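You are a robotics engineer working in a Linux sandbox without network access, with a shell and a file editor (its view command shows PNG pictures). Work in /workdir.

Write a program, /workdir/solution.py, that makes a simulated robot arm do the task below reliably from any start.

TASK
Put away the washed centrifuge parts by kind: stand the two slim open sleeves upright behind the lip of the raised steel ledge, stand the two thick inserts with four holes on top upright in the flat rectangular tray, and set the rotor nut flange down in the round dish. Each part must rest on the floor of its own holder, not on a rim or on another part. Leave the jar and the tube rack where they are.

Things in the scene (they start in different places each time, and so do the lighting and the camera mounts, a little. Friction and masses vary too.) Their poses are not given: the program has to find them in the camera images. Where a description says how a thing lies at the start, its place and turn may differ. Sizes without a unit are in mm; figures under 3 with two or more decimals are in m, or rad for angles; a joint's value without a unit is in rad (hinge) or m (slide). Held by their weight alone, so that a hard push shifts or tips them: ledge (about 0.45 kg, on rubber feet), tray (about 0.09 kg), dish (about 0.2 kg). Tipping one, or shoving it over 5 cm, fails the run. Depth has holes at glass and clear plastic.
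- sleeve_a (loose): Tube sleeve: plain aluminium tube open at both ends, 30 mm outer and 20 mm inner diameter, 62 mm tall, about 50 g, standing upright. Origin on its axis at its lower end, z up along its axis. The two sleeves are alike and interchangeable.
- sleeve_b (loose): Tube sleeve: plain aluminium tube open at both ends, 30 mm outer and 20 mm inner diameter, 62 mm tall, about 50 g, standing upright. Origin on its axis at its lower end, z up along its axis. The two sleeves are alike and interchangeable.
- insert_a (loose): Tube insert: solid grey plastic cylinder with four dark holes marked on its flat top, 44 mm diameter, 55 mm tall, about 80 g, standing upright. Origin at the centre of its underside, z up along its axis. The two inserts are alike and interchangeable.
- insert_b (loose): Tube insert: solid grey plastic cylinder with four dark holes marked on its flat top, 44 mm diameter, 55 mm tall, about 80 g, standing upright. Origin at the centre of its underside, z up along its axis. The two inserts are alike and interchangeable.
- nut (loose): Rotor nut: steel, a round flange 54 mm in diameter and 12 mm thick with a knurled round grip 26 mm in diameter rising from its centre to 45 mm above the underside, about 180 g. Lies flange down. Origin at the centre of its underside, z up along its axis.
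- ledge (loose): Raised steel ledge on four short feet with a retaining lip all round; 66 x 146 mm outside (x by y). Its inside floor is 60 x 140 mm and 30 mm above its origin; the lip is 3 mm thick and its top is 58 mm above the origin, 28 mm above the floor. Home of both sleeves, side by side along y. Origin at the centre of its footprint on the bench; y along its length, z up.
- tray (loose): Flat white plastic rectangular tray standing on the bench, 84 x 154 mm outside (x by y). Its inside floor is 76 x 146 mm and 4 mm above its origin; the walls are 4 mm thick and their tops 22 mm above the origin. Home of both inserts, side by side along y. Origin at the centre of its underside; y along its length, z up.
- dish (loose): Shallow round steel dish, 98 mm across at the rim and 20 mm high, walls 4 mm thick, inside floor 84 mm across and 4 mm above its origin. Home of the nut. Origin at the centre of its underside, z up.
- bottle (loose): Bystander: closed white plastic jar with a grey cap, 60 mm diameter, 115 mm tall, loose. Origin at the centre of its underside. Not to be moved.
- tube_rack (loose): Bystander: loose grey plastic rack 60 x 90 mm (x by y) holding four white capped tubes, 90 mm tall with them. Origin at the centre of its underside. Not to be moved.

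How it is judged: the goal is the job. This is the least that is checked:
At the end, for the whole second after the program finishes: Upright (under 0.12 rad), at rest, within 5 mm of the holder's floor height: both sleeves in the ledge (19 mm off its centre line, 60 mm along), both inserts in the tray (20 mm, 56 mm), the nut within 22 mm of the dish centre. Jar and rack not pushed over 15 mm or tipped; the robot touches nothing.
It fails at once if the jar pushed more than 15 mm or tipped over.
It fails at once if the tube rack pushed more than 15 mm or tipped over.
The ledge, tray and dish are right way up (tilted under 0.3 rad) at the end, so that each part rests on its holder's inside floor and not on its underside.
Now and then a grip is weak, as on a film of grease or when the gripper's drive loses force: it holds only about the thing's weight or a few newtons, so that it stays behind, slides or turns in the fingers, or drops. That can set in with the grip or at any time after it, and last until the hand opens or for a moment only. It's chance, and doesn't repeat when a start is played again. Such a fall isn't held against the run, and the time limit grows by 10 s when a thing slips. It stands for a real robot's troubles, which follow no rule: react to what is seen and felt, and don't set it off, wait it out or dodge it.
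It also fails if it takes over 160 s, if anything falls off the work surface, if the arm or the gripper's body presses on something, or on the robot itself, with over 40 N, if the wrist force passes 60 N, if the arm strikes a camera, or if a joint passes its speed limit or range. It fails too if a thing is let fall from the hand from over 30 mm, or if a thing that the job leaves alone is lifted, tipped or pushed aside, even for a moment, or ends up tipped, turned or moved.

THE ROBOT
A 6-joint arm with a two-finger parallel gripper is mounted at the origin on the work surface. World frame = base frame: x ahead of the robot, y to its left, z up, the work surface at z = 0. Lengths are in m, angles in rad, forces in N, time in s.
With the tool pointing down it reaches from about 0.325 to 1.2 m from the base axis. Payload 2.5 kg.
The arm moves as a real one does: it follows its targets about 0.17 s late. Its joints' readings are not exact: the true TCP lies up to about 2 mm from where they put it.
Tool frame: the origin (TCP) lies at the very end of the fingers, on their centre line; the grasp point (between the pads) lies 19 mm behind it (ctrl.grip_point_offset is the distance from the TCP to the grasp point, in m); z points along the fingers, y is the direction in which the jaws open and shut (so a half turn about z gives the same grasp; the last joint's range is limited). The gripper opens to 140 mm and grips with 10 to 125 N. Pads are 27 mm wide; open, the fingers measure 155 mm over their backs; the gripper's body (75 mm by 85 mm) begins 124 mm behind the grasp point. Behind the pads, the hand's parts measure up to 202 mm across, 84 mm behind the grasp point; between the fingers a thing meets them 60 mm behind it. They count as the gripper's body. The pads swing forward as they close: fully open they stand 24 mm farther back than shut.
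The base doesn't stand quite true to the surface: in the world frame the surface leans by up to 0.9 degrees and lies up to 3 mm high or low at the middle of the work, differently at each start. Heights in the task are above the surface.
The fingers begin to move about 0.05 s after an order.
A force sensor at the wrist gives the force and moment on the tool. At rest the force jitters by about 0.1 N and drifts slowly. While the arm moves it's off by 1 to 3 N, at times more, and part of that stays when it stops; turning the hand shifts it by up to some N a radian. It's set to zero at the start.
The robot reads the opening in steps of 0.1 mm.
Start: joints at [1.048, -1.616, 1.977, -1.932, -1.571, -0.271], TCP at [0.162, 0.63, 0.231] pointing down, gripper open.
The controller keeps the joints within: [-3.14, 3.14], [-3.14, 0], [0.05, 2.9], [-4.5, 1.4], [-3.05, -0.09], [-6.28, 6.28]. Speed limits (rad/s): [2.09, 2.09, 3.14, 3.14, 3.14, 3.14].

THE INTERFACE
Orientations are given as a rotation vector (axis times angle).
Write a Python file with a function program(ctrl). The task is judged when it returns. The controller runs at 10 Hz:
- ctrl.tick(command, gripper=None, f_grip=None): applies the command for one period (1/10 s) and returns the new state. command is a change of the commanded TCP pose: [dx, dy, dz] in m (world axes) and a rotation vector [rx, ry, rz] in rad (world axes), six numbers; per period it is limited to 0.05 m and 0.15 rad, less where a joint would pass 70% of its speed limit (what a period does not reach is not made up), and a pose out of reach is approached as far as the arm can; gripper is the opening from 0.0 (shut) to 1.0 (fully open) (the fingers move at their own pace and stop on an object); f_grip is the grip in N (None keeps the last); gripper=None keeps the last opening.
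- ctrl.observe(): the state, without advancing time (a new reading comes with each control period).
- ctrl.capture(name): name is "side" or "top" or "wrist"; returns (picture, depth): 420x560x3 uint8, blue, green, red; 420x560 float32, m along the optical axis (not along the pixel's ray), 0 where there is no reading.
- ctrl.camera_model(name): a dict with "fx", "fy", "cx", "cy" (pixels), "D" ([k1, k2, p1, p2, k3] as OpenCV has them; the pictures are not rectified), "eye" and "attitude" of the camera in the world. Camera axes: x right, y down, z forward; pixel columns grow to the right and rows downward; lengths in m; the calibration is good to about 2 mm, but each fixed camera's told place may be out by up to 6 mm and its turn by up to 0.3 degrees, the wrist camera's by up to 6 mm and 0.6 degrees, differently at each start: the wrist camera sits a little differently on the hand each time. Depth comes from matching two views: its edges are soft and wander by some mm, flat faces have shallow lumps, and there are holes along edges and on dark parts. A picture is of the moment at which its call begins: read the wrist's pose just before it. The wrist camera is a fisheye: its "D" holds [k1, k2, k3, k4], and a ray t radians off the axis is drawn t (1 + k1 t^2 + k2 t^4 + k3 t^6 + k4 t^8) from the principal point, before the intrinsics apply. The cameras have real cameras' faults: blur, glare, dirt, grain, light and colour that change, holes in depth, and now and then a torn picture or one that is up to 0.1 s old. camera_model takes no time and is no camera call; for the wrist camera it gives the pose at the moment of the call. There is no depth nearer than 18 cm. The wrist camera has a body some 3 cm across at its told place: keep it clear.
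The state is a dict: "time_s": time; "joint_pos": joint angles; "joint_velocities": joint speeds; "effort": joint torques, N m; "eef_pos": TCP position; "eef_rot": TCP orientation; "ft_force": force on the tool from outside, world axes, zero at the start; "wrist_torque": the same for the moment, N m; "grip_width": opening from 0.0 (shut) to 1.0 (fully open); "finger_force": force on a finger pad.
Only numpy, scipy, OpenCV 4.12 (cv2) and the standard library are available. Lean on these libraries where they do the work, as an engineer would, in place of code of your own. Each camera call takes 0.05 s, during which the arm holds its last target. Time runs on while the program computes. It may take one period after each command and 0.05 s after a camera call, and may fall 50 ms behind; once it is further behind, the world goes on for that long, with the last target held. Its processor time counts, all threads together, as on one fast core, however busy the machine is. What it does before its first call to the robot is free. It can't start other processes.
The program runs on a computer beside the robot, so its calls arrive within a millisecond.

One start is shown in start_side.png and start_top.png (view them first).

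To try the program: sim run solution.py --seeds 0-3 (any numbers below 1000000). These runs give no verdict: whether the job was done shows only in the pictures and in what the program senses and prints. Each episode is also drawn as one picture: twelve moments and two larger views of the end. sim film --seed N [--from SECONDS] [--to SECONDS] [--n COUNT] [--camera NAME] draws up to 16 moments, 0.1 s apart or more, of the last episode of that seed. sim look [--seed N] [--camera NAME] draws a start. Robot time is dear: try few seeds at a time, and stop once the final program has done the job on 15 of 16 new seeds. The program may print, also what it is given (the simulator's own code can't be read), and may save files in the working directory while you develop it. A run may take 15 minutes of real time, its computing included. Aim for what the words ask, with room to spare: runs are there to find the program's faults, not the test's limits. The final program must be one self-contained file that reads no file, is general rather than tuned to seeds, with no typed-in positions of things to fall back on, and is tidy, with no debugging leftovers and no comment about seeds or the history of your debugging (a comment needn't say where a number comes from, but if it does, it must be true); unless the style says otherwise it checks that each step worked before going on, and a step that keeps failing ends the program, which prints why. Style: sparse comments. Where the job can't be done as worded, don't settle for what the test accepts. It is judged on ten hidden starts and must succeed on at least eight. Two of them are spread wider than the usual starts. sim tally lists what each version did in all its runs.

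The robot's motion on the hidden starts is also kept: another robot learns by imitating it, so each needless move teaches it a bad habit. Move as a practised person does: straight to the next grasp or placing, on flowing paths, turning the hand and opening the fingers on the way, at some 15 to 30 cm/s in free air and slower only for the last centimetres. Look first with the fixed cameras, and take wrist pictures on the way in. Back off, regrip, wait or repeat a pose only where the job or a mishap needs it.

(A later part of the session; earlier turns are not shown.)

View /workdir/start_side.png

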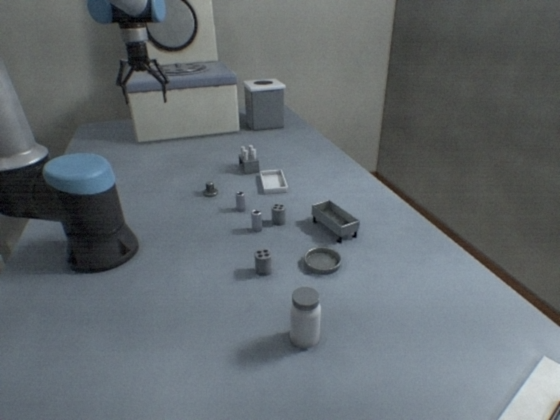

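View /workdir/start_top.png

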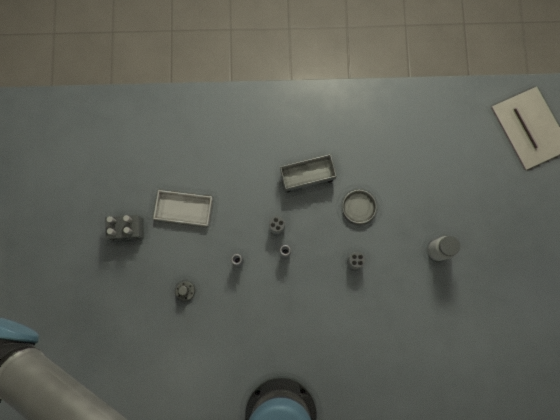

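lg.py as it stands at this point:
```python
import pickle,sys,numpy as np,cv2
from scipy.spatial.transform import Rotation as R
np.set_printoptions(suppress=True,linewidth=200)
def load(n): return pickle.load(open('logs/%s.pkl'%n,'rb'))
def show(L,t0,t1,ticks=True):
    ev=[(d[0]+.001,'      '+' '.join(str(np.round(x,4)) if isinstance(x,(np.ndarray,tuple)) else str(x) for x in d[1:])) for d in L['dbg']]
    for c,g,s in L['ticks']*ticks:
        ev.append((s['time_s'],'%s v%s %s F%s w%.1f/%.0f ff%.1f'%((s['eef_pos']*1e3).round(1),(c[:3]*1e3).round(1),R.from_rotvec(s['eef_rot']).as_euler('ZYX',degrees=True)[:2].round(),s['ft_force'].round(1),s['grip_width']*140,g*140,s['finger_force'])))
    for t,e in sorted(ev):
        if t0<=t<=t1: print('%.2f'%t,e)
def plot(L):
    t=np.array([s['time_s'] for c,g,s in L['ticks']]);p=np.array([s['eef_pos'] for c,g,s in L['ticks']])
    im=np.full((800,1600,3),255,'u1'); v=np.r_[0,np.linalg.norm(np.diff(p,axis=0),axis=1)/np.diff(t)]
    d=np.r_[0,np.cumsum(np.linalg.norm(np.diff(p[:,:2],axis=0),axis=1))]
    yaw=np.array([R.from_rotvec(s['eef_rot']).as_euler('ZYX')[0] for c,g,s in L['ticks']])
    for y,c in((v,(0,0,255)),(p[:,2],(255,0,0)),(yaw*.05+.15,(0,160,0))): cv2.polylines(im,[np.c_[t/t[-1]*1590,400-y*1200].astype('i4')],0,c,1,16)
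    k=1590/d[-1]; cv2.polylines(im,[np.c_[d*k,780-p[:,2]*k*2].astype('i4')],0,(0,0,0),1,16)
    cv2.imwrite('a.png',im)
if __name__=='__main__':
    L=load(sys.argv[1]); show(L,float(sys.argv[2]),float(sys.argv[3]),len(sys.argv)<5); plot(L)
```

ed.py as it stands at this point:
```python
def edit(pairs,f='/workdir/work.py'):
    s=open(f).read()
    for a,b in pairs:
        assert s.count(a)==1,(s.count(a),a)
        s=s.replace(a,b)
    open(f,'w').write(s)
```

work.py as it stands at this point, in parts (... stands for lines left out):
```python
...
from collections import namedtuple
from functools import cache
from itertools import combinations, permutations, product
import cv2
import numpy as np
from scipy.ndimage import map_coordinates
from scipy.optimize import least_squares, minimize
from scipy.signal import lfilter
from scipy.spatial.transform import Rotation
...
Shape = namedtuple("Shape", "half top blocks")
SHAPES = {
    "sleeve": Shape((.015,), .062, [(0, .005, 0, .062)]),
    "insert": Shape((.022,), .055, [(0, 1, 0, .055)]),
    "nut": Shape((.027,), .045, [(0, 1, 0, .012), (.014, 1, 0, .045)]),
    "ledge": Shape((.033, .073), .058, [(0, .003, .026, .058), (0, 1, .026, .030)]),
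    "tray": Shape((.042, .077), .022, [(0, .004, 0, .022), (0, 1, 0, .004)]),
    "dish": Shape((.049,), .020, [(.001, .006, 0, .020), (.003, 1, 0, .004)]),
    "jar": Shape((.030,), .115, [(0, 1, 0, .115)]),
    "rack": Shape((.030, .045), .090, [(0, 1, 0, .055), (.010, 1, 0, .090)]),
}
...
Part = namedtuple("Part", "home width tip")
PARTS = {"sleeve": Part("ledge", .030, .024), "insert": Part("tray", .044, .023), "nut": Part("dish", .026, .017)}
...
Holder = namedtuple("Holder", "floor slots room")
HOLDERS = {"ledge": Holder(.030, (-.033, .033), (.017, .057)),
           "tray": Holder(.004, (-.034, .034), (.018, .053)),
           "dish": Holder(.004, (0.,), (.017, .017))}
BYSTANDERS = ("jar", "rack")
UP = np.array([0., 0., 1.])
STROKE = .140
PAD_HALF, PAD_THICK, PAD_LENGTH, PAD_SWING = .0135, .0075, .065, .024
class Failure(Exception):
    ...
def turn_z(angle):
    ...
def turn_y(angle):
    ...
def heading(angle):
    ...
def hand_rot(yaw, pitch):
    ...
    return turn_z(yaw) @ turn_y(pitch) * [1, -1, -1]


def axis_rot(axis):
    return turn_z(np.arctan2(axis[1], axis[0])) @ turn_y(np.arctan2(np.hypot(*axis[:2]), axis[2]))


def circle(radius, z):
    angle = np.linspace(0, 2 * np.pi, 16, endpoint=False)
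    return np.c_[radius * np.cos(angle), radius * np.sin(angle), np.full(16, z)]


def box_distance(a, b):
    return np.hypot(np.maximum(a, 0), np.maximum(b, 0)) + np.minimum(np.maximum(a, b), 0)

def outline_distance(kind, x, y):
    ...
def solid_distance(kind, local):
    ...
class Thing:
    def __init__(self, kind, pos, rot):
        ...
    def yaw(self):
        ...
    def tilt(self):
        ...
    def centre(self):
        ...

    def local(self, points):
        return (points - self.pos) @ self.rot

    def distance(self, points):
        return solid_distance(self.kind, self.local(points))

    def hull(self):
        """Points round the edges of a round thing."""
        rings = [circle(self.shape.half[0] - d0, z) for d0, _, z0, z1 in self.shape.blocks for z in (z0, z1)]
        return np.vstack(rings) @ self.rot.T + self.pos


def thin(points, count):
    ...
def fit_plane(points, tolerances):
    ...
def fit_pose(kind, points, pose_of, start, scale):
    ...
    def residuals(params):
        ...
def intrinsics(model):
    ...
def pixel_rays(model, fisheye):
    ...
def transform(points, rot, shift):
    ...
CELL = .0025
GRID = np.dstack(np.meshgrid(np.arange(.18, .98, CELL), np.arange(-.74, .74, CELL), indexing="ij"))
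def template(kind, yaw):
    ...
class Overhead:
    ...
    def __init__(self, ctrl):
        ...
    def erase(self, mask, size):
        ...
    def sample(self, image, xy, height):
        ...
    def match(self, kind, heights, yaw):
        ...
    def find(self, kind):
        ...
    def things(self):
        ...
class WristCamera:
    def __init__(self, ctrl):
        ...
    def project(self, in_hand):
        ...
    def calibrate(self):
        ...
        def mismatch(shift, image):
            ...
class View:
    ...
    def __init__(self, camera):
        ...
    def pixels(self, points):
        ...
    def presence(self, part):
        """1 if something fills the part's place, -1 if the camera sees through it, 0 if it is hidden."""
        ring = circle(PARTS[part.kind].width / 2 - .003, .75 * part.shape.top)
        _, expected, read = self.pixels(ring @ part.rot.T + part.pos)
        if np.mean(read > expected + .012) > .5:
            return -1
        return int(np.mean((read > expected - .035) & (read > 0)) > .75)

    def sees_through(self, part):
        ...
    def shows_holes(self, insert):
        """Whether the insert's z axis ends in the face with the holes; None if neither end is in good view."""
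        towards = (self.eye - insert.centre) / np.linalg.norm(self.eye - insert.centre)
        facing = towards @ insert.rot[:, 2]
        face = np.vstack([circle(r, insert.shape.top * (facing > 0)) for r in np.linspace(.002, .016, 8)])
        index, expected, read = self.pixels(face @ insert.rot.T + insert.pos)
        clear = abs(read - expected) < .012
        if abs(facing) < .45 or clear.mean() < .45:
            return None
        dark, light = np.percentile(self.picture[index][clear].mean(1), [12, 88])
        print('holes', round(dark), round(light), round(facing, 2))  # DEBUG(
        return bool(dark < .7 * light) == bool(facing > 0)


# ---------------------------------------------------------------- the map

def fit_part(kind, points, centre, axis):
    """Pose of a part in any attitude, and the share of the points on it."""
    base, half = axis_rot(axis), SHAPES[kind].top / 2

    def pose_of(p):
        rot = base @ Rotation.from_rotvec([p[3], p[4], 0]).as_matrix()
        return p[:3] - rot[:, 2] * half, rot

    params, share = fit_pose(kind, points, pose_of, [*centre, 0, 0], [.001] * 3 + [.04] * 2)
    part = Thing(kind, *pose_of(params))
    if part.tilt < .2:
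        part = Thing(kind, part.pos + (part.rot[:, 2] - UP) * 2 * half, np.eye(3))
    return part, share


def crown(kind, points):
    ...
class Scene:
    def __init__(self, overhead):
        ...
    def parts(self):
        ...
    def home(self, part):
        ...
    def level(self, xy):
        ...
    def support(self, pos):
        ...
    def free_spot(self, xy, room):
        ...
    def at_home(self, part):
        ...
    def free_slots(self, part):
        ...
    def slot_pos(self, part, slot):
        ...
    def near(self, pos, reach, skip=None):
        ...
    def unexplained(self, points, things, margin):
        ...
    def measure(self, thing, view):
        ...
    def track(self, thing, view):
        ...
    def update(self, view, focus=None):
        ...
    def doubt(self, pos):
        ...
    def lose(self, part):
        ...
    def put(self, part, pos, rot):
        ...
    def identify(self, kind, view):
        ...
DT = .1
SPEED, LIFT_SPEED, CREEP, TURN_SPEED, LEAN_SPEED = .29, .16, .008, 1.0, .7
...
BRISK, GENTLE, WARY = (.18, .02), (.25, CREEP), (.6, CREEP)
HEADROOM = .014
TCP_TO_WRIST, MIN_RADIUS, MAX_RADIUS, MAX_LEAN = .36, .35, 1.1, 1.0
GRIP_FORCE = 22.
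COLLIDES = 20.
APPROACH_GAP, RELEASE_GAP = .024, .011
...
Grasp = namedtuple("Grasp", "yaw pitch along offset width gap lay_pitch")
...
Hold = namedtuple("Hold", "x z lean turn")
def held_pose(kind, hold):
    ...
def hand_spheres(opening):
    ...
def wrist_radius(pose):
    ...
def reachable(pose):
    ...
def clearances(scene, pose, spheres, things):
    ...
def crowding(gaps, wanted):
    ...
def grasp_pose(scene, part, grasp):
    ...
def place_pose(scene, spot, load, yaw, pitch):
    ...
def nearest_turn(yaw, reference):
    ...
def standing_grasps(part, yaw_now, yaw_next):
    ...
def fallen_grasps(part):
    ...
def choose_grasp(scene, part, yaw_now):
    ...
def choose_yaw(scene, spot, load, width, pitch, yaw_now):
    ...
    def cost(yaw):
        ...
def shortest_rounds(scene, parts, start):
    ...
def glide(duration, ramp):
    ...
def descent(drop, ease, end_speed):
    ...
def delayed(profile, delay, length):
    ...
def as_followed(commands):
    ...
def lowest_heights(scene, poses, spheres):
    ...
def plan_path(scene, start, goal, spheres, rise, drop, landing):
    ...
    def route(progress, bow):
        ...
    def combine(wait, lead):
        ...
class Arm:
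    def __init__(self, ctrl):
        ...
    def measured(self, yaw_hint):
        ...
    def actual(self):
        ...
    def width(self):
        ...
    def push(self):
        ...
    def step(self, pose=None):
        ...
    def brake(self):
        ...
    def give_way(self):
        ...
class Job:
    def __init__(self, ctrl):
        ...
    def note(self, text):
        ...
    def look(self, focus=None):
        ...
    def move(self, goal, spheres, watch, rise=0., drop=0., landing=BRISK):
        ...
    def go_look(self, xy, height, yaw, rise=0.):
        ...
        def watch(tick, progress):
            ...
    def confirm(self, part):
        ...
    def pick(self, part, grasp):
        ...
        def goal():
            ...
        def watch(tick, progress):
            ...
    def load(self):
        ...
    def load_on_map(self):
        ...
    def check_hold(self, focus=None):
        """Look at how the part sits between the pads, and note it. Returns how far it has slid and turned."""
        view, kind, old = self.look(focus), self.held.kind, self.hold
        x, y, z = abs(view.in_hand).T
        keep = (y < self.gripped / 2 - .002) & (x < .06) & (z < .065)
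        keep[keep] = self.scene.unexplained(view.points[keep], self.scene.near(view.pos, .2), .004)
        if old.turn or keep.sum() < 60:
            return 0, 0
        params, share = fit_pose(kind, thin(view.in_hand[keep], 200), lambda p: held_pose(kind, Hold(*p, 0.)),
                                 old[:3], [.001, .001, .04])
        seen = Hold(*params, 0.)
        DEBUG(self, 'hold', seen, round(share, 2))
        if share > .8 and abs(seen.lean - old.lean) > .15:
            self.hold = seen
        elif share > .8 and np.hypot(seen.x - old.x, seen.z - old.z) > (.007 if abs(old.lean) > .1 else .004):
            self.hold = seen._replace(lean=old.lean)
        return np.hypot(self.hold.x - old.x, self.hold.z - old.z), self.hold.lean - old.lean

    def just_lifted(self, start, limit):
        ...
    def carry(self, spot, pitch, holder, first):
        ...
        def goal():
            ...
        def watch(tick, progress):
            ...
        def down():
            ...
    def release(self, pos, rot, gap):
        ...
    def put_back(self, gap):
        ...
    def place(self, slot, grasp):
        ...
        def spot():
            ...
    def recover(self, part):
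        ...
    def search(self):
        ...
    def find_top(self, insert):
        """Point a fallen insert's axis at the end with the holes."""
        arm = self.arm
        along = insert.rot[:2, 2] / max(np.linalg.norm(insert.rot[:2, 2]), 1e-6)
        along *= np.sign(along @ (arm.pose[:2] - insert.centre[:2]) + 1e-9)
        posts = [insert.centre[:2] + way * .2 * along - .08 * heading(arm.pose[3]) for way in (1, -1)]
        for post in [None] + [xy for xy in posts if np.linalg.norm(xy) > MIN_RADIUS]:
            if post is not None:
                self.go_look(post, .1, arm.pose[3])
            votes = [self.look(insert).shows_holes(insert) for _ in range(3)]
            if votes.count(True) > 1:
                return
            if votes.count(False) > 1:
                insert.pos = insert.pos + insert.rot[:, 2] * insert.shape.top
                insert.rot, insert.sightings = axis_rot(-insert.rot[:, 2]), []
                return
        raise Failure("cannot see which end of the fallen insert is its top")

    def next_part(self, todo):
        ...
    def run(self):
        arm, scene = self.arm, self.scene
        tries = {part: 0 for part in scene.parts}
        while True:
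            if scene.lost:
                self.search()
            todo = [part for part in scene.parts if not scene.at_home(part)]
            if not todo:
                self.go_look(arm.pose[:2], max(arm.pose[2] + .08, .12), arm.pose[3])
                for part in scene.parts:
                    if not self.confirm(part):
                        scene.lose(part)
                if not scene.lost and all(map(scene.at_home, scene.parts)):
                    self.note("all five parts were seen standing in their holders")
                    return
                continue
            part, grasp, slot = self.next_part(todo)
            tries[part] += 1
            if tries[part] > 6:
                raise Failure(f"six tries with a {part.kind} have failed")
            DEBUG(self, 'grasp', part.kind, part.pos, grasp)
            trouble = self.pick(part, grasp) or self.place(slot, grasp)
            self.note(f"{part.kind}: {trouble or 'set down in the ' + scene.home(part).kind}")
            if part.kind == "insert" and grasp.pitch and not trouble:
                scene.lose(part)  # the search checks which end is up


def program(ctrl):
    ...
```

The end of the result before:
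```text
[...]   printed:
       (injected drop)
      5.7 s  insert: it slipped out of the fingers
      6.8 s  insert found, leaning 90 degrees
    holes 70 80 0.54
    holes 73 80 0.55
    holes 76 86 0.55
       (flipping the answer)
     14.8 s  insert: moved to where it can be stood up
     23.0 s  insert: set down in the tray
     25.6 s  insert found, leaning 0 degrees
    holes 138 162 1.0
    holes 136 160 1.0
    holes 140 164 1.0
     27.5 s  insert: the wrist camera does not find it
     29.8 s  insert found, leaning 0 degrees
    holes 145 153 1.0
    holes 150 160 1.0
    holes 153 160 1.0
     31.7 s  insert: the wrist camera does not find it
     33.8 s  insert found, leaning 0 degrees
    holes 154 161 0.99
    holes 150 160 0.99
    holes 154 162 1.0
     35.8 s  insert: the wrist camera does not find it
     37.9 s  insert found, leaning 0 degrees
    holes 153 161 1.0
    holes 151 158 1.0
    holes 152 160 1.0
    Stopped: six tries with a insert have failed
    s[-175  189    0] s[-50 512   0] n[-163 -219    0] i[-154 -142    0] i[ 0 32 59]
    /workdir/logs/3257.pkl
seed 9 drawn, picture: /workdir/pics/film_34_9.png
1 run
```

```bash
cd /workdir; python3 - <<'E'
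import lg,cv2,numpy as np
ims=[]
for n,ts in (('70825',(6.7,7.5,8.3,22.4,42,48.6)),('3257',(6.9,8,9,16,25.6,29.8))):
    L=lg.load(n)
    for t in ts:
        c=min([c for c in L['caps'] if c[0]=='wrist'],key=lambda c:abs(c[1]['time_s']-t)); im=cv2.imdecode(c[3],1)[60:300,130:430]
        im=cv2.resize(im,None,fx=2,fy=2,interpolation=cv2.INTER_CUBIC); cv2.putText(im,'%s %.1f'%(n,c[1]['time_s']),(5,20),0,.7,(0,0,255),2); ims.append(im)
cv2.imwrite('a.png',np.vstack([np.hstack(ims[i:i+3]) for i in range(0,12,3)]))
E
python3 lg.py 70825 6 21 x | cut -c1-200;python3 lg.py 70825 40 49 x | cut -c1-200 | tail -8; python3 lg.py 3257 25 28 x | cut -c1-200
```

View /workdir/a.png

```text
6.49       ident [0.4315 0.2948 0.0211] [ 0.9878  0.1558 -0.0021]
6.64       ident [0.431  0.2958 0.021 ] [ 0.9918  0.1278 -0.0011]
8.09       grasp insert [0.4864 0.3028 0.0212] Grasp(yaw=np.float64(-1.441268749915225), pitch=0, along=0.0275, offset=(0, 0, -0.004), width=0.055, gap=0.024, lay_pitch=0.0)
12.59       grasp insert [0.4825 0.3017 0.021 ] Grasp(yaw=np.float64(-3.010556692566527), pitch=0.8, along=0.035750000000000004, offset=(0, 0, 0.007), width=0.044, gap=0.024, lay_pitch=None)
16.29       hold Hold(x=np.float64(-0.006019771489989709), z=np.float64(-0.0005984459997284288), lean=np.float64(0.7974040107928893), turn=0.0) 0.99
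16.64       hold Hold(x=np.float64(-0.005918512881820121), z=np.float64(-0.0005502976225982201), lean=np.float64(0.7800581338722834), turn=0.0) 0.94
16.99       hold Hold(x=np.float64(-0.0059058199771371235), z=np.float64(-0.0005135888406269397), lean=np.float64(0.7897173166803685), turn=0.0) 0.98
17.34       hold Hold(x=np.float64(-0.0061945919191475855), z=np.float64(-0.0006398337491164065), lean=np.float64(0.7968344201817885), turn=0.0) 0.95
17.69       hold Hold(x=np.float64(-0.00583218984569443), z=np.float64(-0.000545574297968592), lean=np.float64(0.773437177746557), turn=0.0) 0.95
18.04       hold Hold(x=np.float64(-0.005829400526301733), z=np.float64(-0.00044005014120341267), lean=np.float64(0.791811278729644), turn=0.0) 0.96
18.39       hold Hold(x=np.float64(-0.005973664640687941), z=np.float64(-0.00039482090092125117), lean=np.float64(0.7710642930247362), turn=0.0) 0.96
18.74       hold Hold(x=np.float64(-0.00599334403014546), z=np.float64(-0.0003158221450938939), lean=np.float64(0.7863522114092715), turn=0.0) 0.96
19.09       hold Hold(x=np.float64(-0.006064209339350473), z=np.float64(-0.0005409235956674778), lean=np.float64(0.7908130033452372), turn=0.0) 0.98
19.94       miss touched [ 0.      0.      0.0008 -0.0001 -0.0002]
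19.94       miss touched [ 0.      0.      0.0008 -0.0001 -0.0002]
45.54       hold Hold(x=np.float64(0.007095497659719066), z=np.float64(0.005614492604463904), lean=np.float64(-0.7504002692897658), turn=0.0) 0.98
45.89       hold Hold(x=np.float64(0.007066638888992773), z=np.float64(0.0057728878024209465), lean=np.float64(-0.7515091370452514), turn=0.0) 0.96
46.24       hold Hold(x=np.float64(0.0071144287821173794), z=np.float64(0.005644798234639101), lean=np.float64(-0.7540107888936874), turn=0.0) 0.96
46.59       hold Hold(x=np.float64(0.007539179906451519), z=np.float64(0.0058456865591877), lean=np.float64(-0.7573232064399851), turn=0.0) 0.95
46.94       hold Hold(x=np.float64(0.007303987678415547), z=np.float64(0.005836388966479502), lean=np.float64(-0.7601057203470712), turn=0.0) 0.94
47.79       miss touched [ 0.0004 -0.     -0.0001  0.0007  0.001 ]
47.79       miss touched [ 0.0004 -0.     -0.0001  0.0007  0.001 ]
47.99       grasp nut [ 0.419  -0.0827  0.    ] Grasp(yaw=np.float64(0.0), pitch=0, along=0.017, offset=(0, 0, 0), width=0.026, gap=0.024, lay_pitch=None)
25.40       ident [0.6439 0.0878 0.004 ] [0. 0. 1.]
25.55       grasp insert [0.6442 0.0872 0.059 ] Grasp(yaw=np.float64(-0.7853981633974478), pitch=0.7853981633974483, along=0.022000000000000002, offset=(0, 0, 0.005), width=0.044, gap=0.024, lay_pitch
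25.55       ident [0.645  0.0873 0.004 ] [0. 0. 1.]
```

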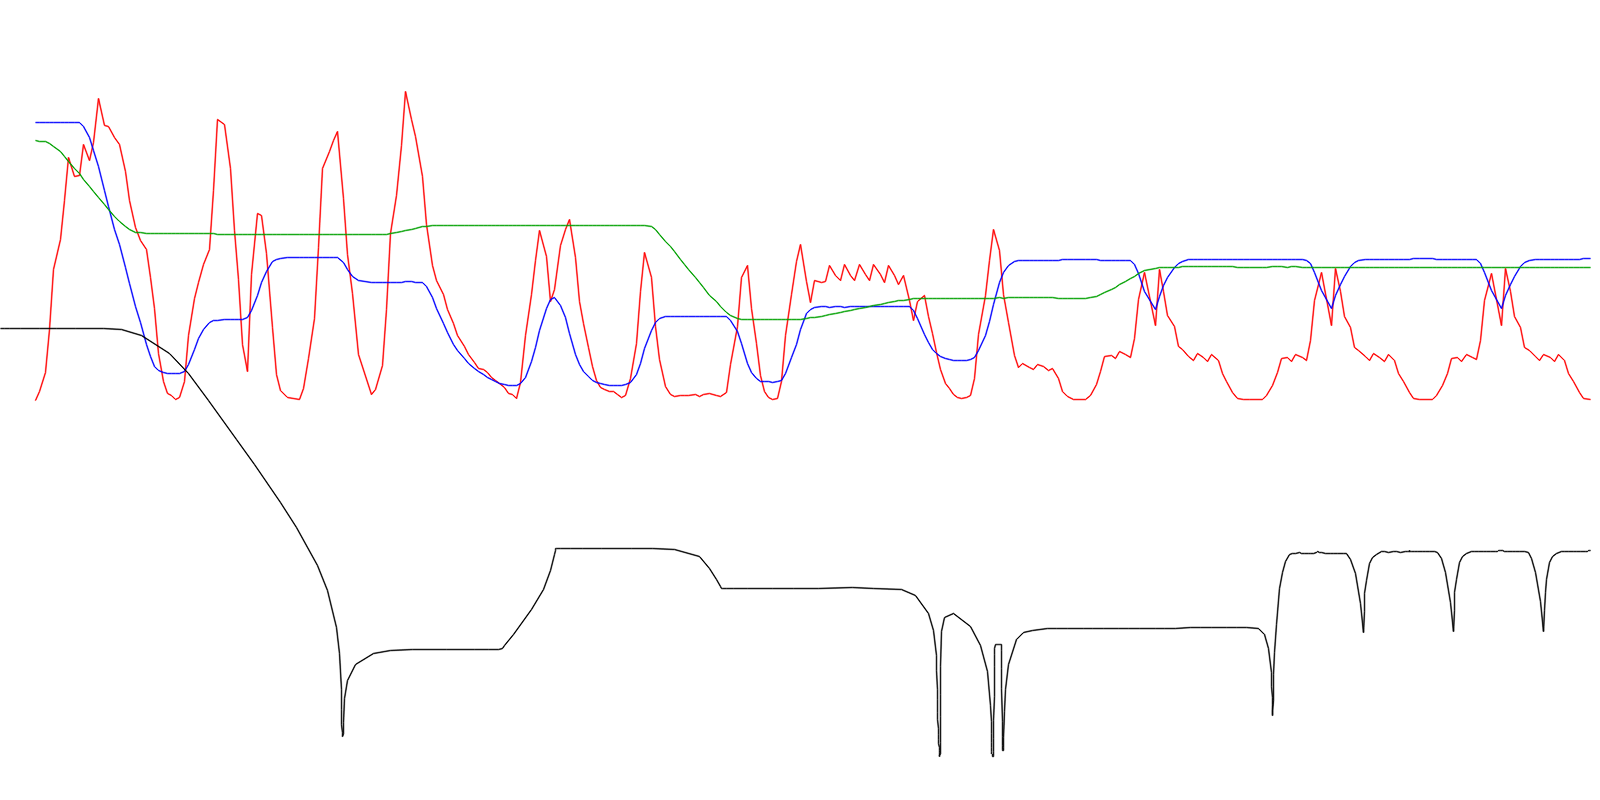

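```bash
cd /workdir; python3 - <<'E'
import lg,cv2,numpy as np
ims=[]
for n,ts in (('70825',(6.7,8.1,22.4)),('3257',(6.9,8.6,25.6))):
    L=lg.load(n)
    for t in ts:
        c=min([c for c in L['caps'] if c[0]=='wrist'],key=lambda c:abs(c[1]['time_s']-t)); im=cv2.imdecode(c[3],1)[100:340,150:410]
        im=cv2.resize(im,None,fx=2.5,fy=2.5,interpolation=cv2.INTER_CUBIC); cv2.putText(im,'%s %.1f'%(n,c[1]['time_s']),(5,20),0,.7,(0,0,255),2); ims.append(im)
cv2.imwrite('b.png',np.vstack([np.hstack(ims[i:i+3]) for i in range(0,6,3)]))
E
```

View /workdir/b.png

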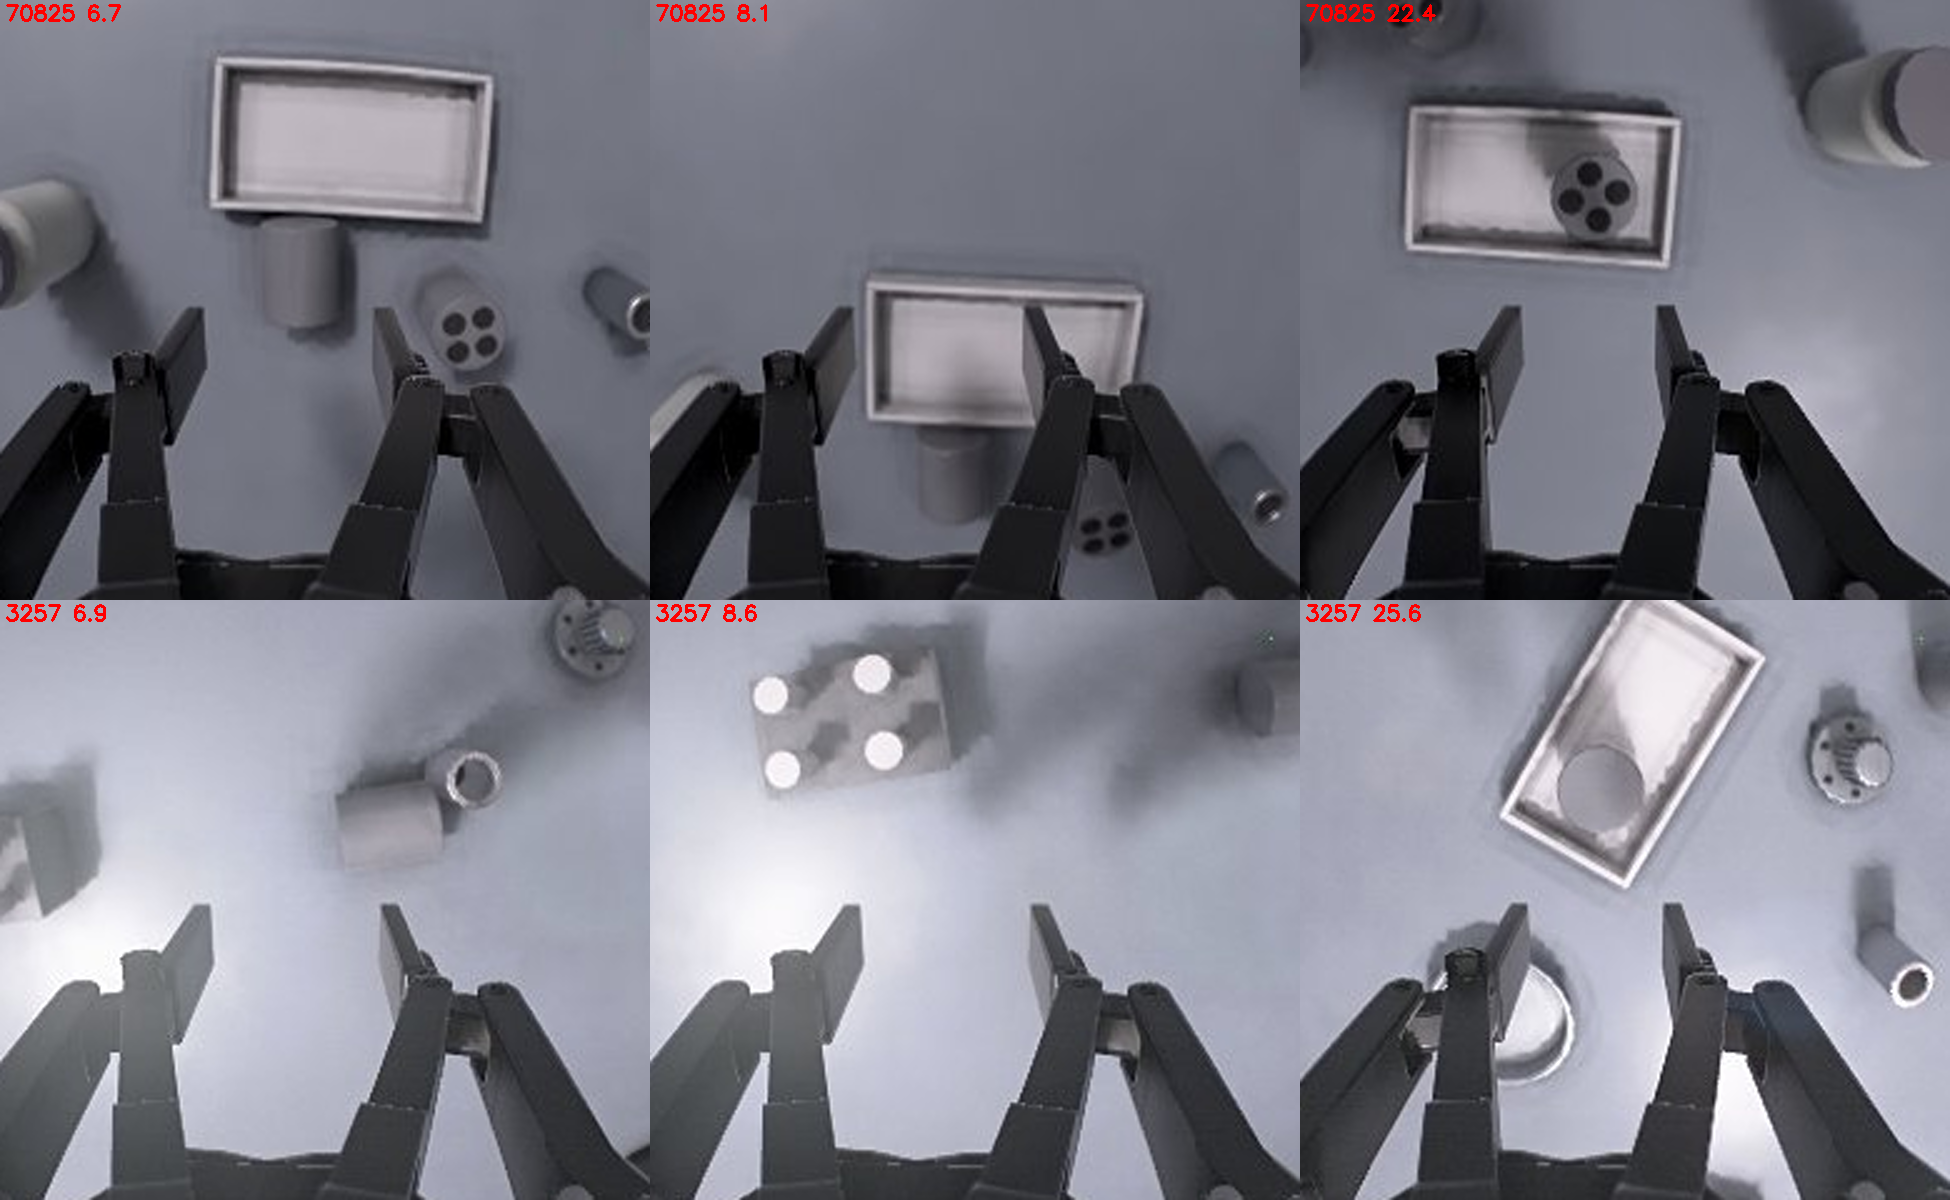

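```bash
cd /workdir; python3 - <<'E'
from ed import edit
s=open('work.py').read()
i=s.index("        face = np.vstack([circle(r, insert"); j=s.index("# ---------------------------------------------------------------- the map")
s=s[:i]+'''        face = np.vstack([circle(r, insert.shape.top * (facing > 0), 32) for r in (.009, .011, .013, .015)])
        index, expected, read = self.pixels(face @ insert.rot.T + insert.pos)
        clear = abs(read - expected) < .012
        if abs(facing) < .45 or clear.mean() < .55:
            return None
        # Four holes make a fourfold ripple round the face; shading only makes a slope.
        angle = np.arctan2(face[:, 1], face[:, 0])
        terms = np.c_[np.cos(4 * angle), np.sin(4 * angle), face[:, :2], np.ones(len(face))]
        grey = self.picture[index].mean(1)[clear]
        ripple = np.hypot(*np.linalg.lstsq(terms[clear], grey, rcond=None)[0][:2]) / (grey.mean() + 1)
        print('holes', round(ripple, 3), round(facing, 2))  # DEBUG(
        return bool(ripple > .09) == bool(facing > 0)


'''+s[j:]
open('work.py','w').write(s)
edit([("""def circle(radius, z):
    angle = np.linspace(0, 2 * np.pi, 16, endpoint=False)
    return np.c_[radius * np.cos(angle), radius * np.sin(angle), np.full(16, z)]""","""def circle(radius, z, count=16):
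    angle = np.linspace(0, 2 * np.pi, count, endpoint=False)
    return np.c_[radius * np.cos(angle), radius * np.sin(angle), np.full(count, z)]"""),
("    def hull(self):","""    def flip(self):
        self.pos, self.rot = self.pos + self.rot[:, 2] * self.shape.top, axis_rot(-self.rot[:, 2])
        self.sightings = []

    def hull(self):"""),
("""                insert.pos = insert.pos + insert.rot[:, 2] * insert.shape.top
                insert.rot, insert.sightings = axis_rot(-insert.rot[:, 2]), []
""","""                insert.flip()
"""),
("    base, half = axis_rot(axis), SHAPES[kind].top / 2\n","""    if kind != "nut" and axis[2] < 0:
        part, share = fit_part(kind, points, centre, -axis)
        part.flip()
        return part, share
    base, half = axis_rot(axis), SHAPES[kind].top / 2
"""),
("""        ring = circle(PARTS[part.kind].width / 2 - .003, .75 * part.shape.top)
""","""        ring = circle(PARTS[part.kind].width / 2 - .003, (.75 if part.tilt < 2.2 else .25) * part.shape.top)
"""),
("if old.turn or keep.sum() < 60:","if old.turn or abs(old.lean) > 1.7 or keep.sum() < 60:"),
('f"six tries with a {part.kind} have failed"','f"six tries with the same {part.kind} have failed"'),
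])
E
cat > t5.py <<'E'
from work import *
import lg,io,contextlib
class F:
    def __init__(s,L): s.L=L; s.i=0; s.cur=None
    def nxt(s,n):
        return s.cur or next(c for c in s.L['caps'] if c[0]==n)
    def observe(s): return s.nxt('wrist')[1]
    def camera_model(s,n): return s.nxt(n)[2]
    def capture(s,n): c=s.nxt(n); return cv2.imdecode(c[3],1),cv2.imdecode(c[4],-1).astype('f4')/2e3
def run(n,t0,t1,pos,axis):
    L=lg.load(n); f=F(L); w=WristCamera(f); out=[]
    for c in L['caps']:
        if c[0]=='wrist' and t0<c[1]['time_s']<t1:
            f.cur=c; v=View(w); b=io.StringIO()
            with contextlib.redirect_stdout(b): v.shows_holes(Thing('insert',pos,axis_rot(np.array(axis))))
            if b.getvalue(): out.append(b.getvalue()[6:-1])
    print(n,' | '.join(out))
for n in ('70825','3257','98384','30940','70020'):
    L=lg.load(n); g=[d for d in L['dbg'] if d[1]=='grasp' and d[2]=='insert' and d[3][2]==0]
    if g: run(n,g[-1][0]-9,g[-1][0]+1.5,g[-1][3],[0,0,1])
    i=[d for d in L['dbg'] if d[1]=='ident' and d[2] is not None and abs(d[3][2])<.7 and .018<d[2][2]<.04]
    for d in i[1::2]: print('  lying',round(d[0],1),end=' '); run(n,d[0],d[0]+3.5,d[2],d[3])
run('3257',24,38,[.645,.0873,.004],[0,0,1])
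E
python3 t5.py | cut -c1-420
```

```text
70825 0.532 1.0 | 0.479 0.99 | 0.366 0.93 | 0.442 0.74 | 0.486 0.63 | 0.401 0.53 | 0.411 0.54 | 0.51 0.71 | 0.518 0.83 | 0.492 0.9 | 0.51 0.94 | 0.549 0.93 | 0.559 0.88 | 0.569 0.81 | 0.551 0.71 | 0.579 0.79 | 0.519 0.86 | 0.525 0.9 | 0.493 0.92 | 0.538 0.92 | 0.544 0.92 | 0.552 0.92 | 0.547 0.92 | 0.538 0.92 | 0.543 0.92 | 0.475 0.93 | 0.448 0.96 | 0.417 0.98
  lying 6.6 70825 0.055 0.51 | 0.043 0.55 | 0.028 0.55 | 0.028 0.55 | 0.035 0.55 | 0.021 0.52
3257 0.123 0.88
  lying 6.8 3257 0.007 0.53 | 0.006 0.54 | 0.002 0.54 | 0.003 0.54 | 0.007 0.54 | 0.007 0.5
98384 0.268 0.94 | 0.188 0.9 | 0.158 0.84 | 0.238 0.9 | 0.463 0.95 | 0.422 0.96 | 0.303 0.92 | 0.027 0.84 | 0.158 0.52 | 0.092 0.69
30940 0.226 0.61 | 0.171 0.54 | 0.137 0.5 | 0.092 0.47 | 0.091 0.46 | 0.133 0.52 | 0.164 0.58 | 0.216 0.66 | 0.194 0.69 | 0.175 0.67 | 0.139 0.61 | 0.133 0.67 | 0.023 0.72 | 0.015 0.74 | 0.071 0.68 | 0.223 0.93
70020 0.412 0.94 | 0.439 0.98 | 0.447 0.98 | 0.434 0.98 | 0.436 0.98 | 0.444 0.98 | 0.441 0.98 | 0.44 0.98 | 0.44 0.97 | 0.444 0.96 | 0.453 0.95 | 0.478 0.93 | 0.433 0.93 | 0.423 0.94
3257 0.004 0.86 | 0.005 0.94 | 0.002 0.99 | 0.002 1.0 | 0.008 1.0 | 0.006 1.0 | 0.005 1.0 | 0.004 1.0 | 0.005 1.0 | 0.004 0.98 | 0.002 0.92 | 0.001 0.76 | 0.003 0.68 | 0.0 0.65 | 0.001 0.63 | 0.003 0.66 | 0.001 0.8 | 0.001 0.9 | 0.001 0.97 | 0.005 0.99 | 0.004 1.0 | 0.003 1.0 | 0.003 1.0 | 0.003 1.0 | 0.005 1.0 | 0.005 1.0 | 0.003 0.99 | 0.005 0.98 | 0.001 0.91 | 0.002 0.76 | 0.003 0.68 | 0.004 0.65 | 0.0 0.63 | 0.00
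```

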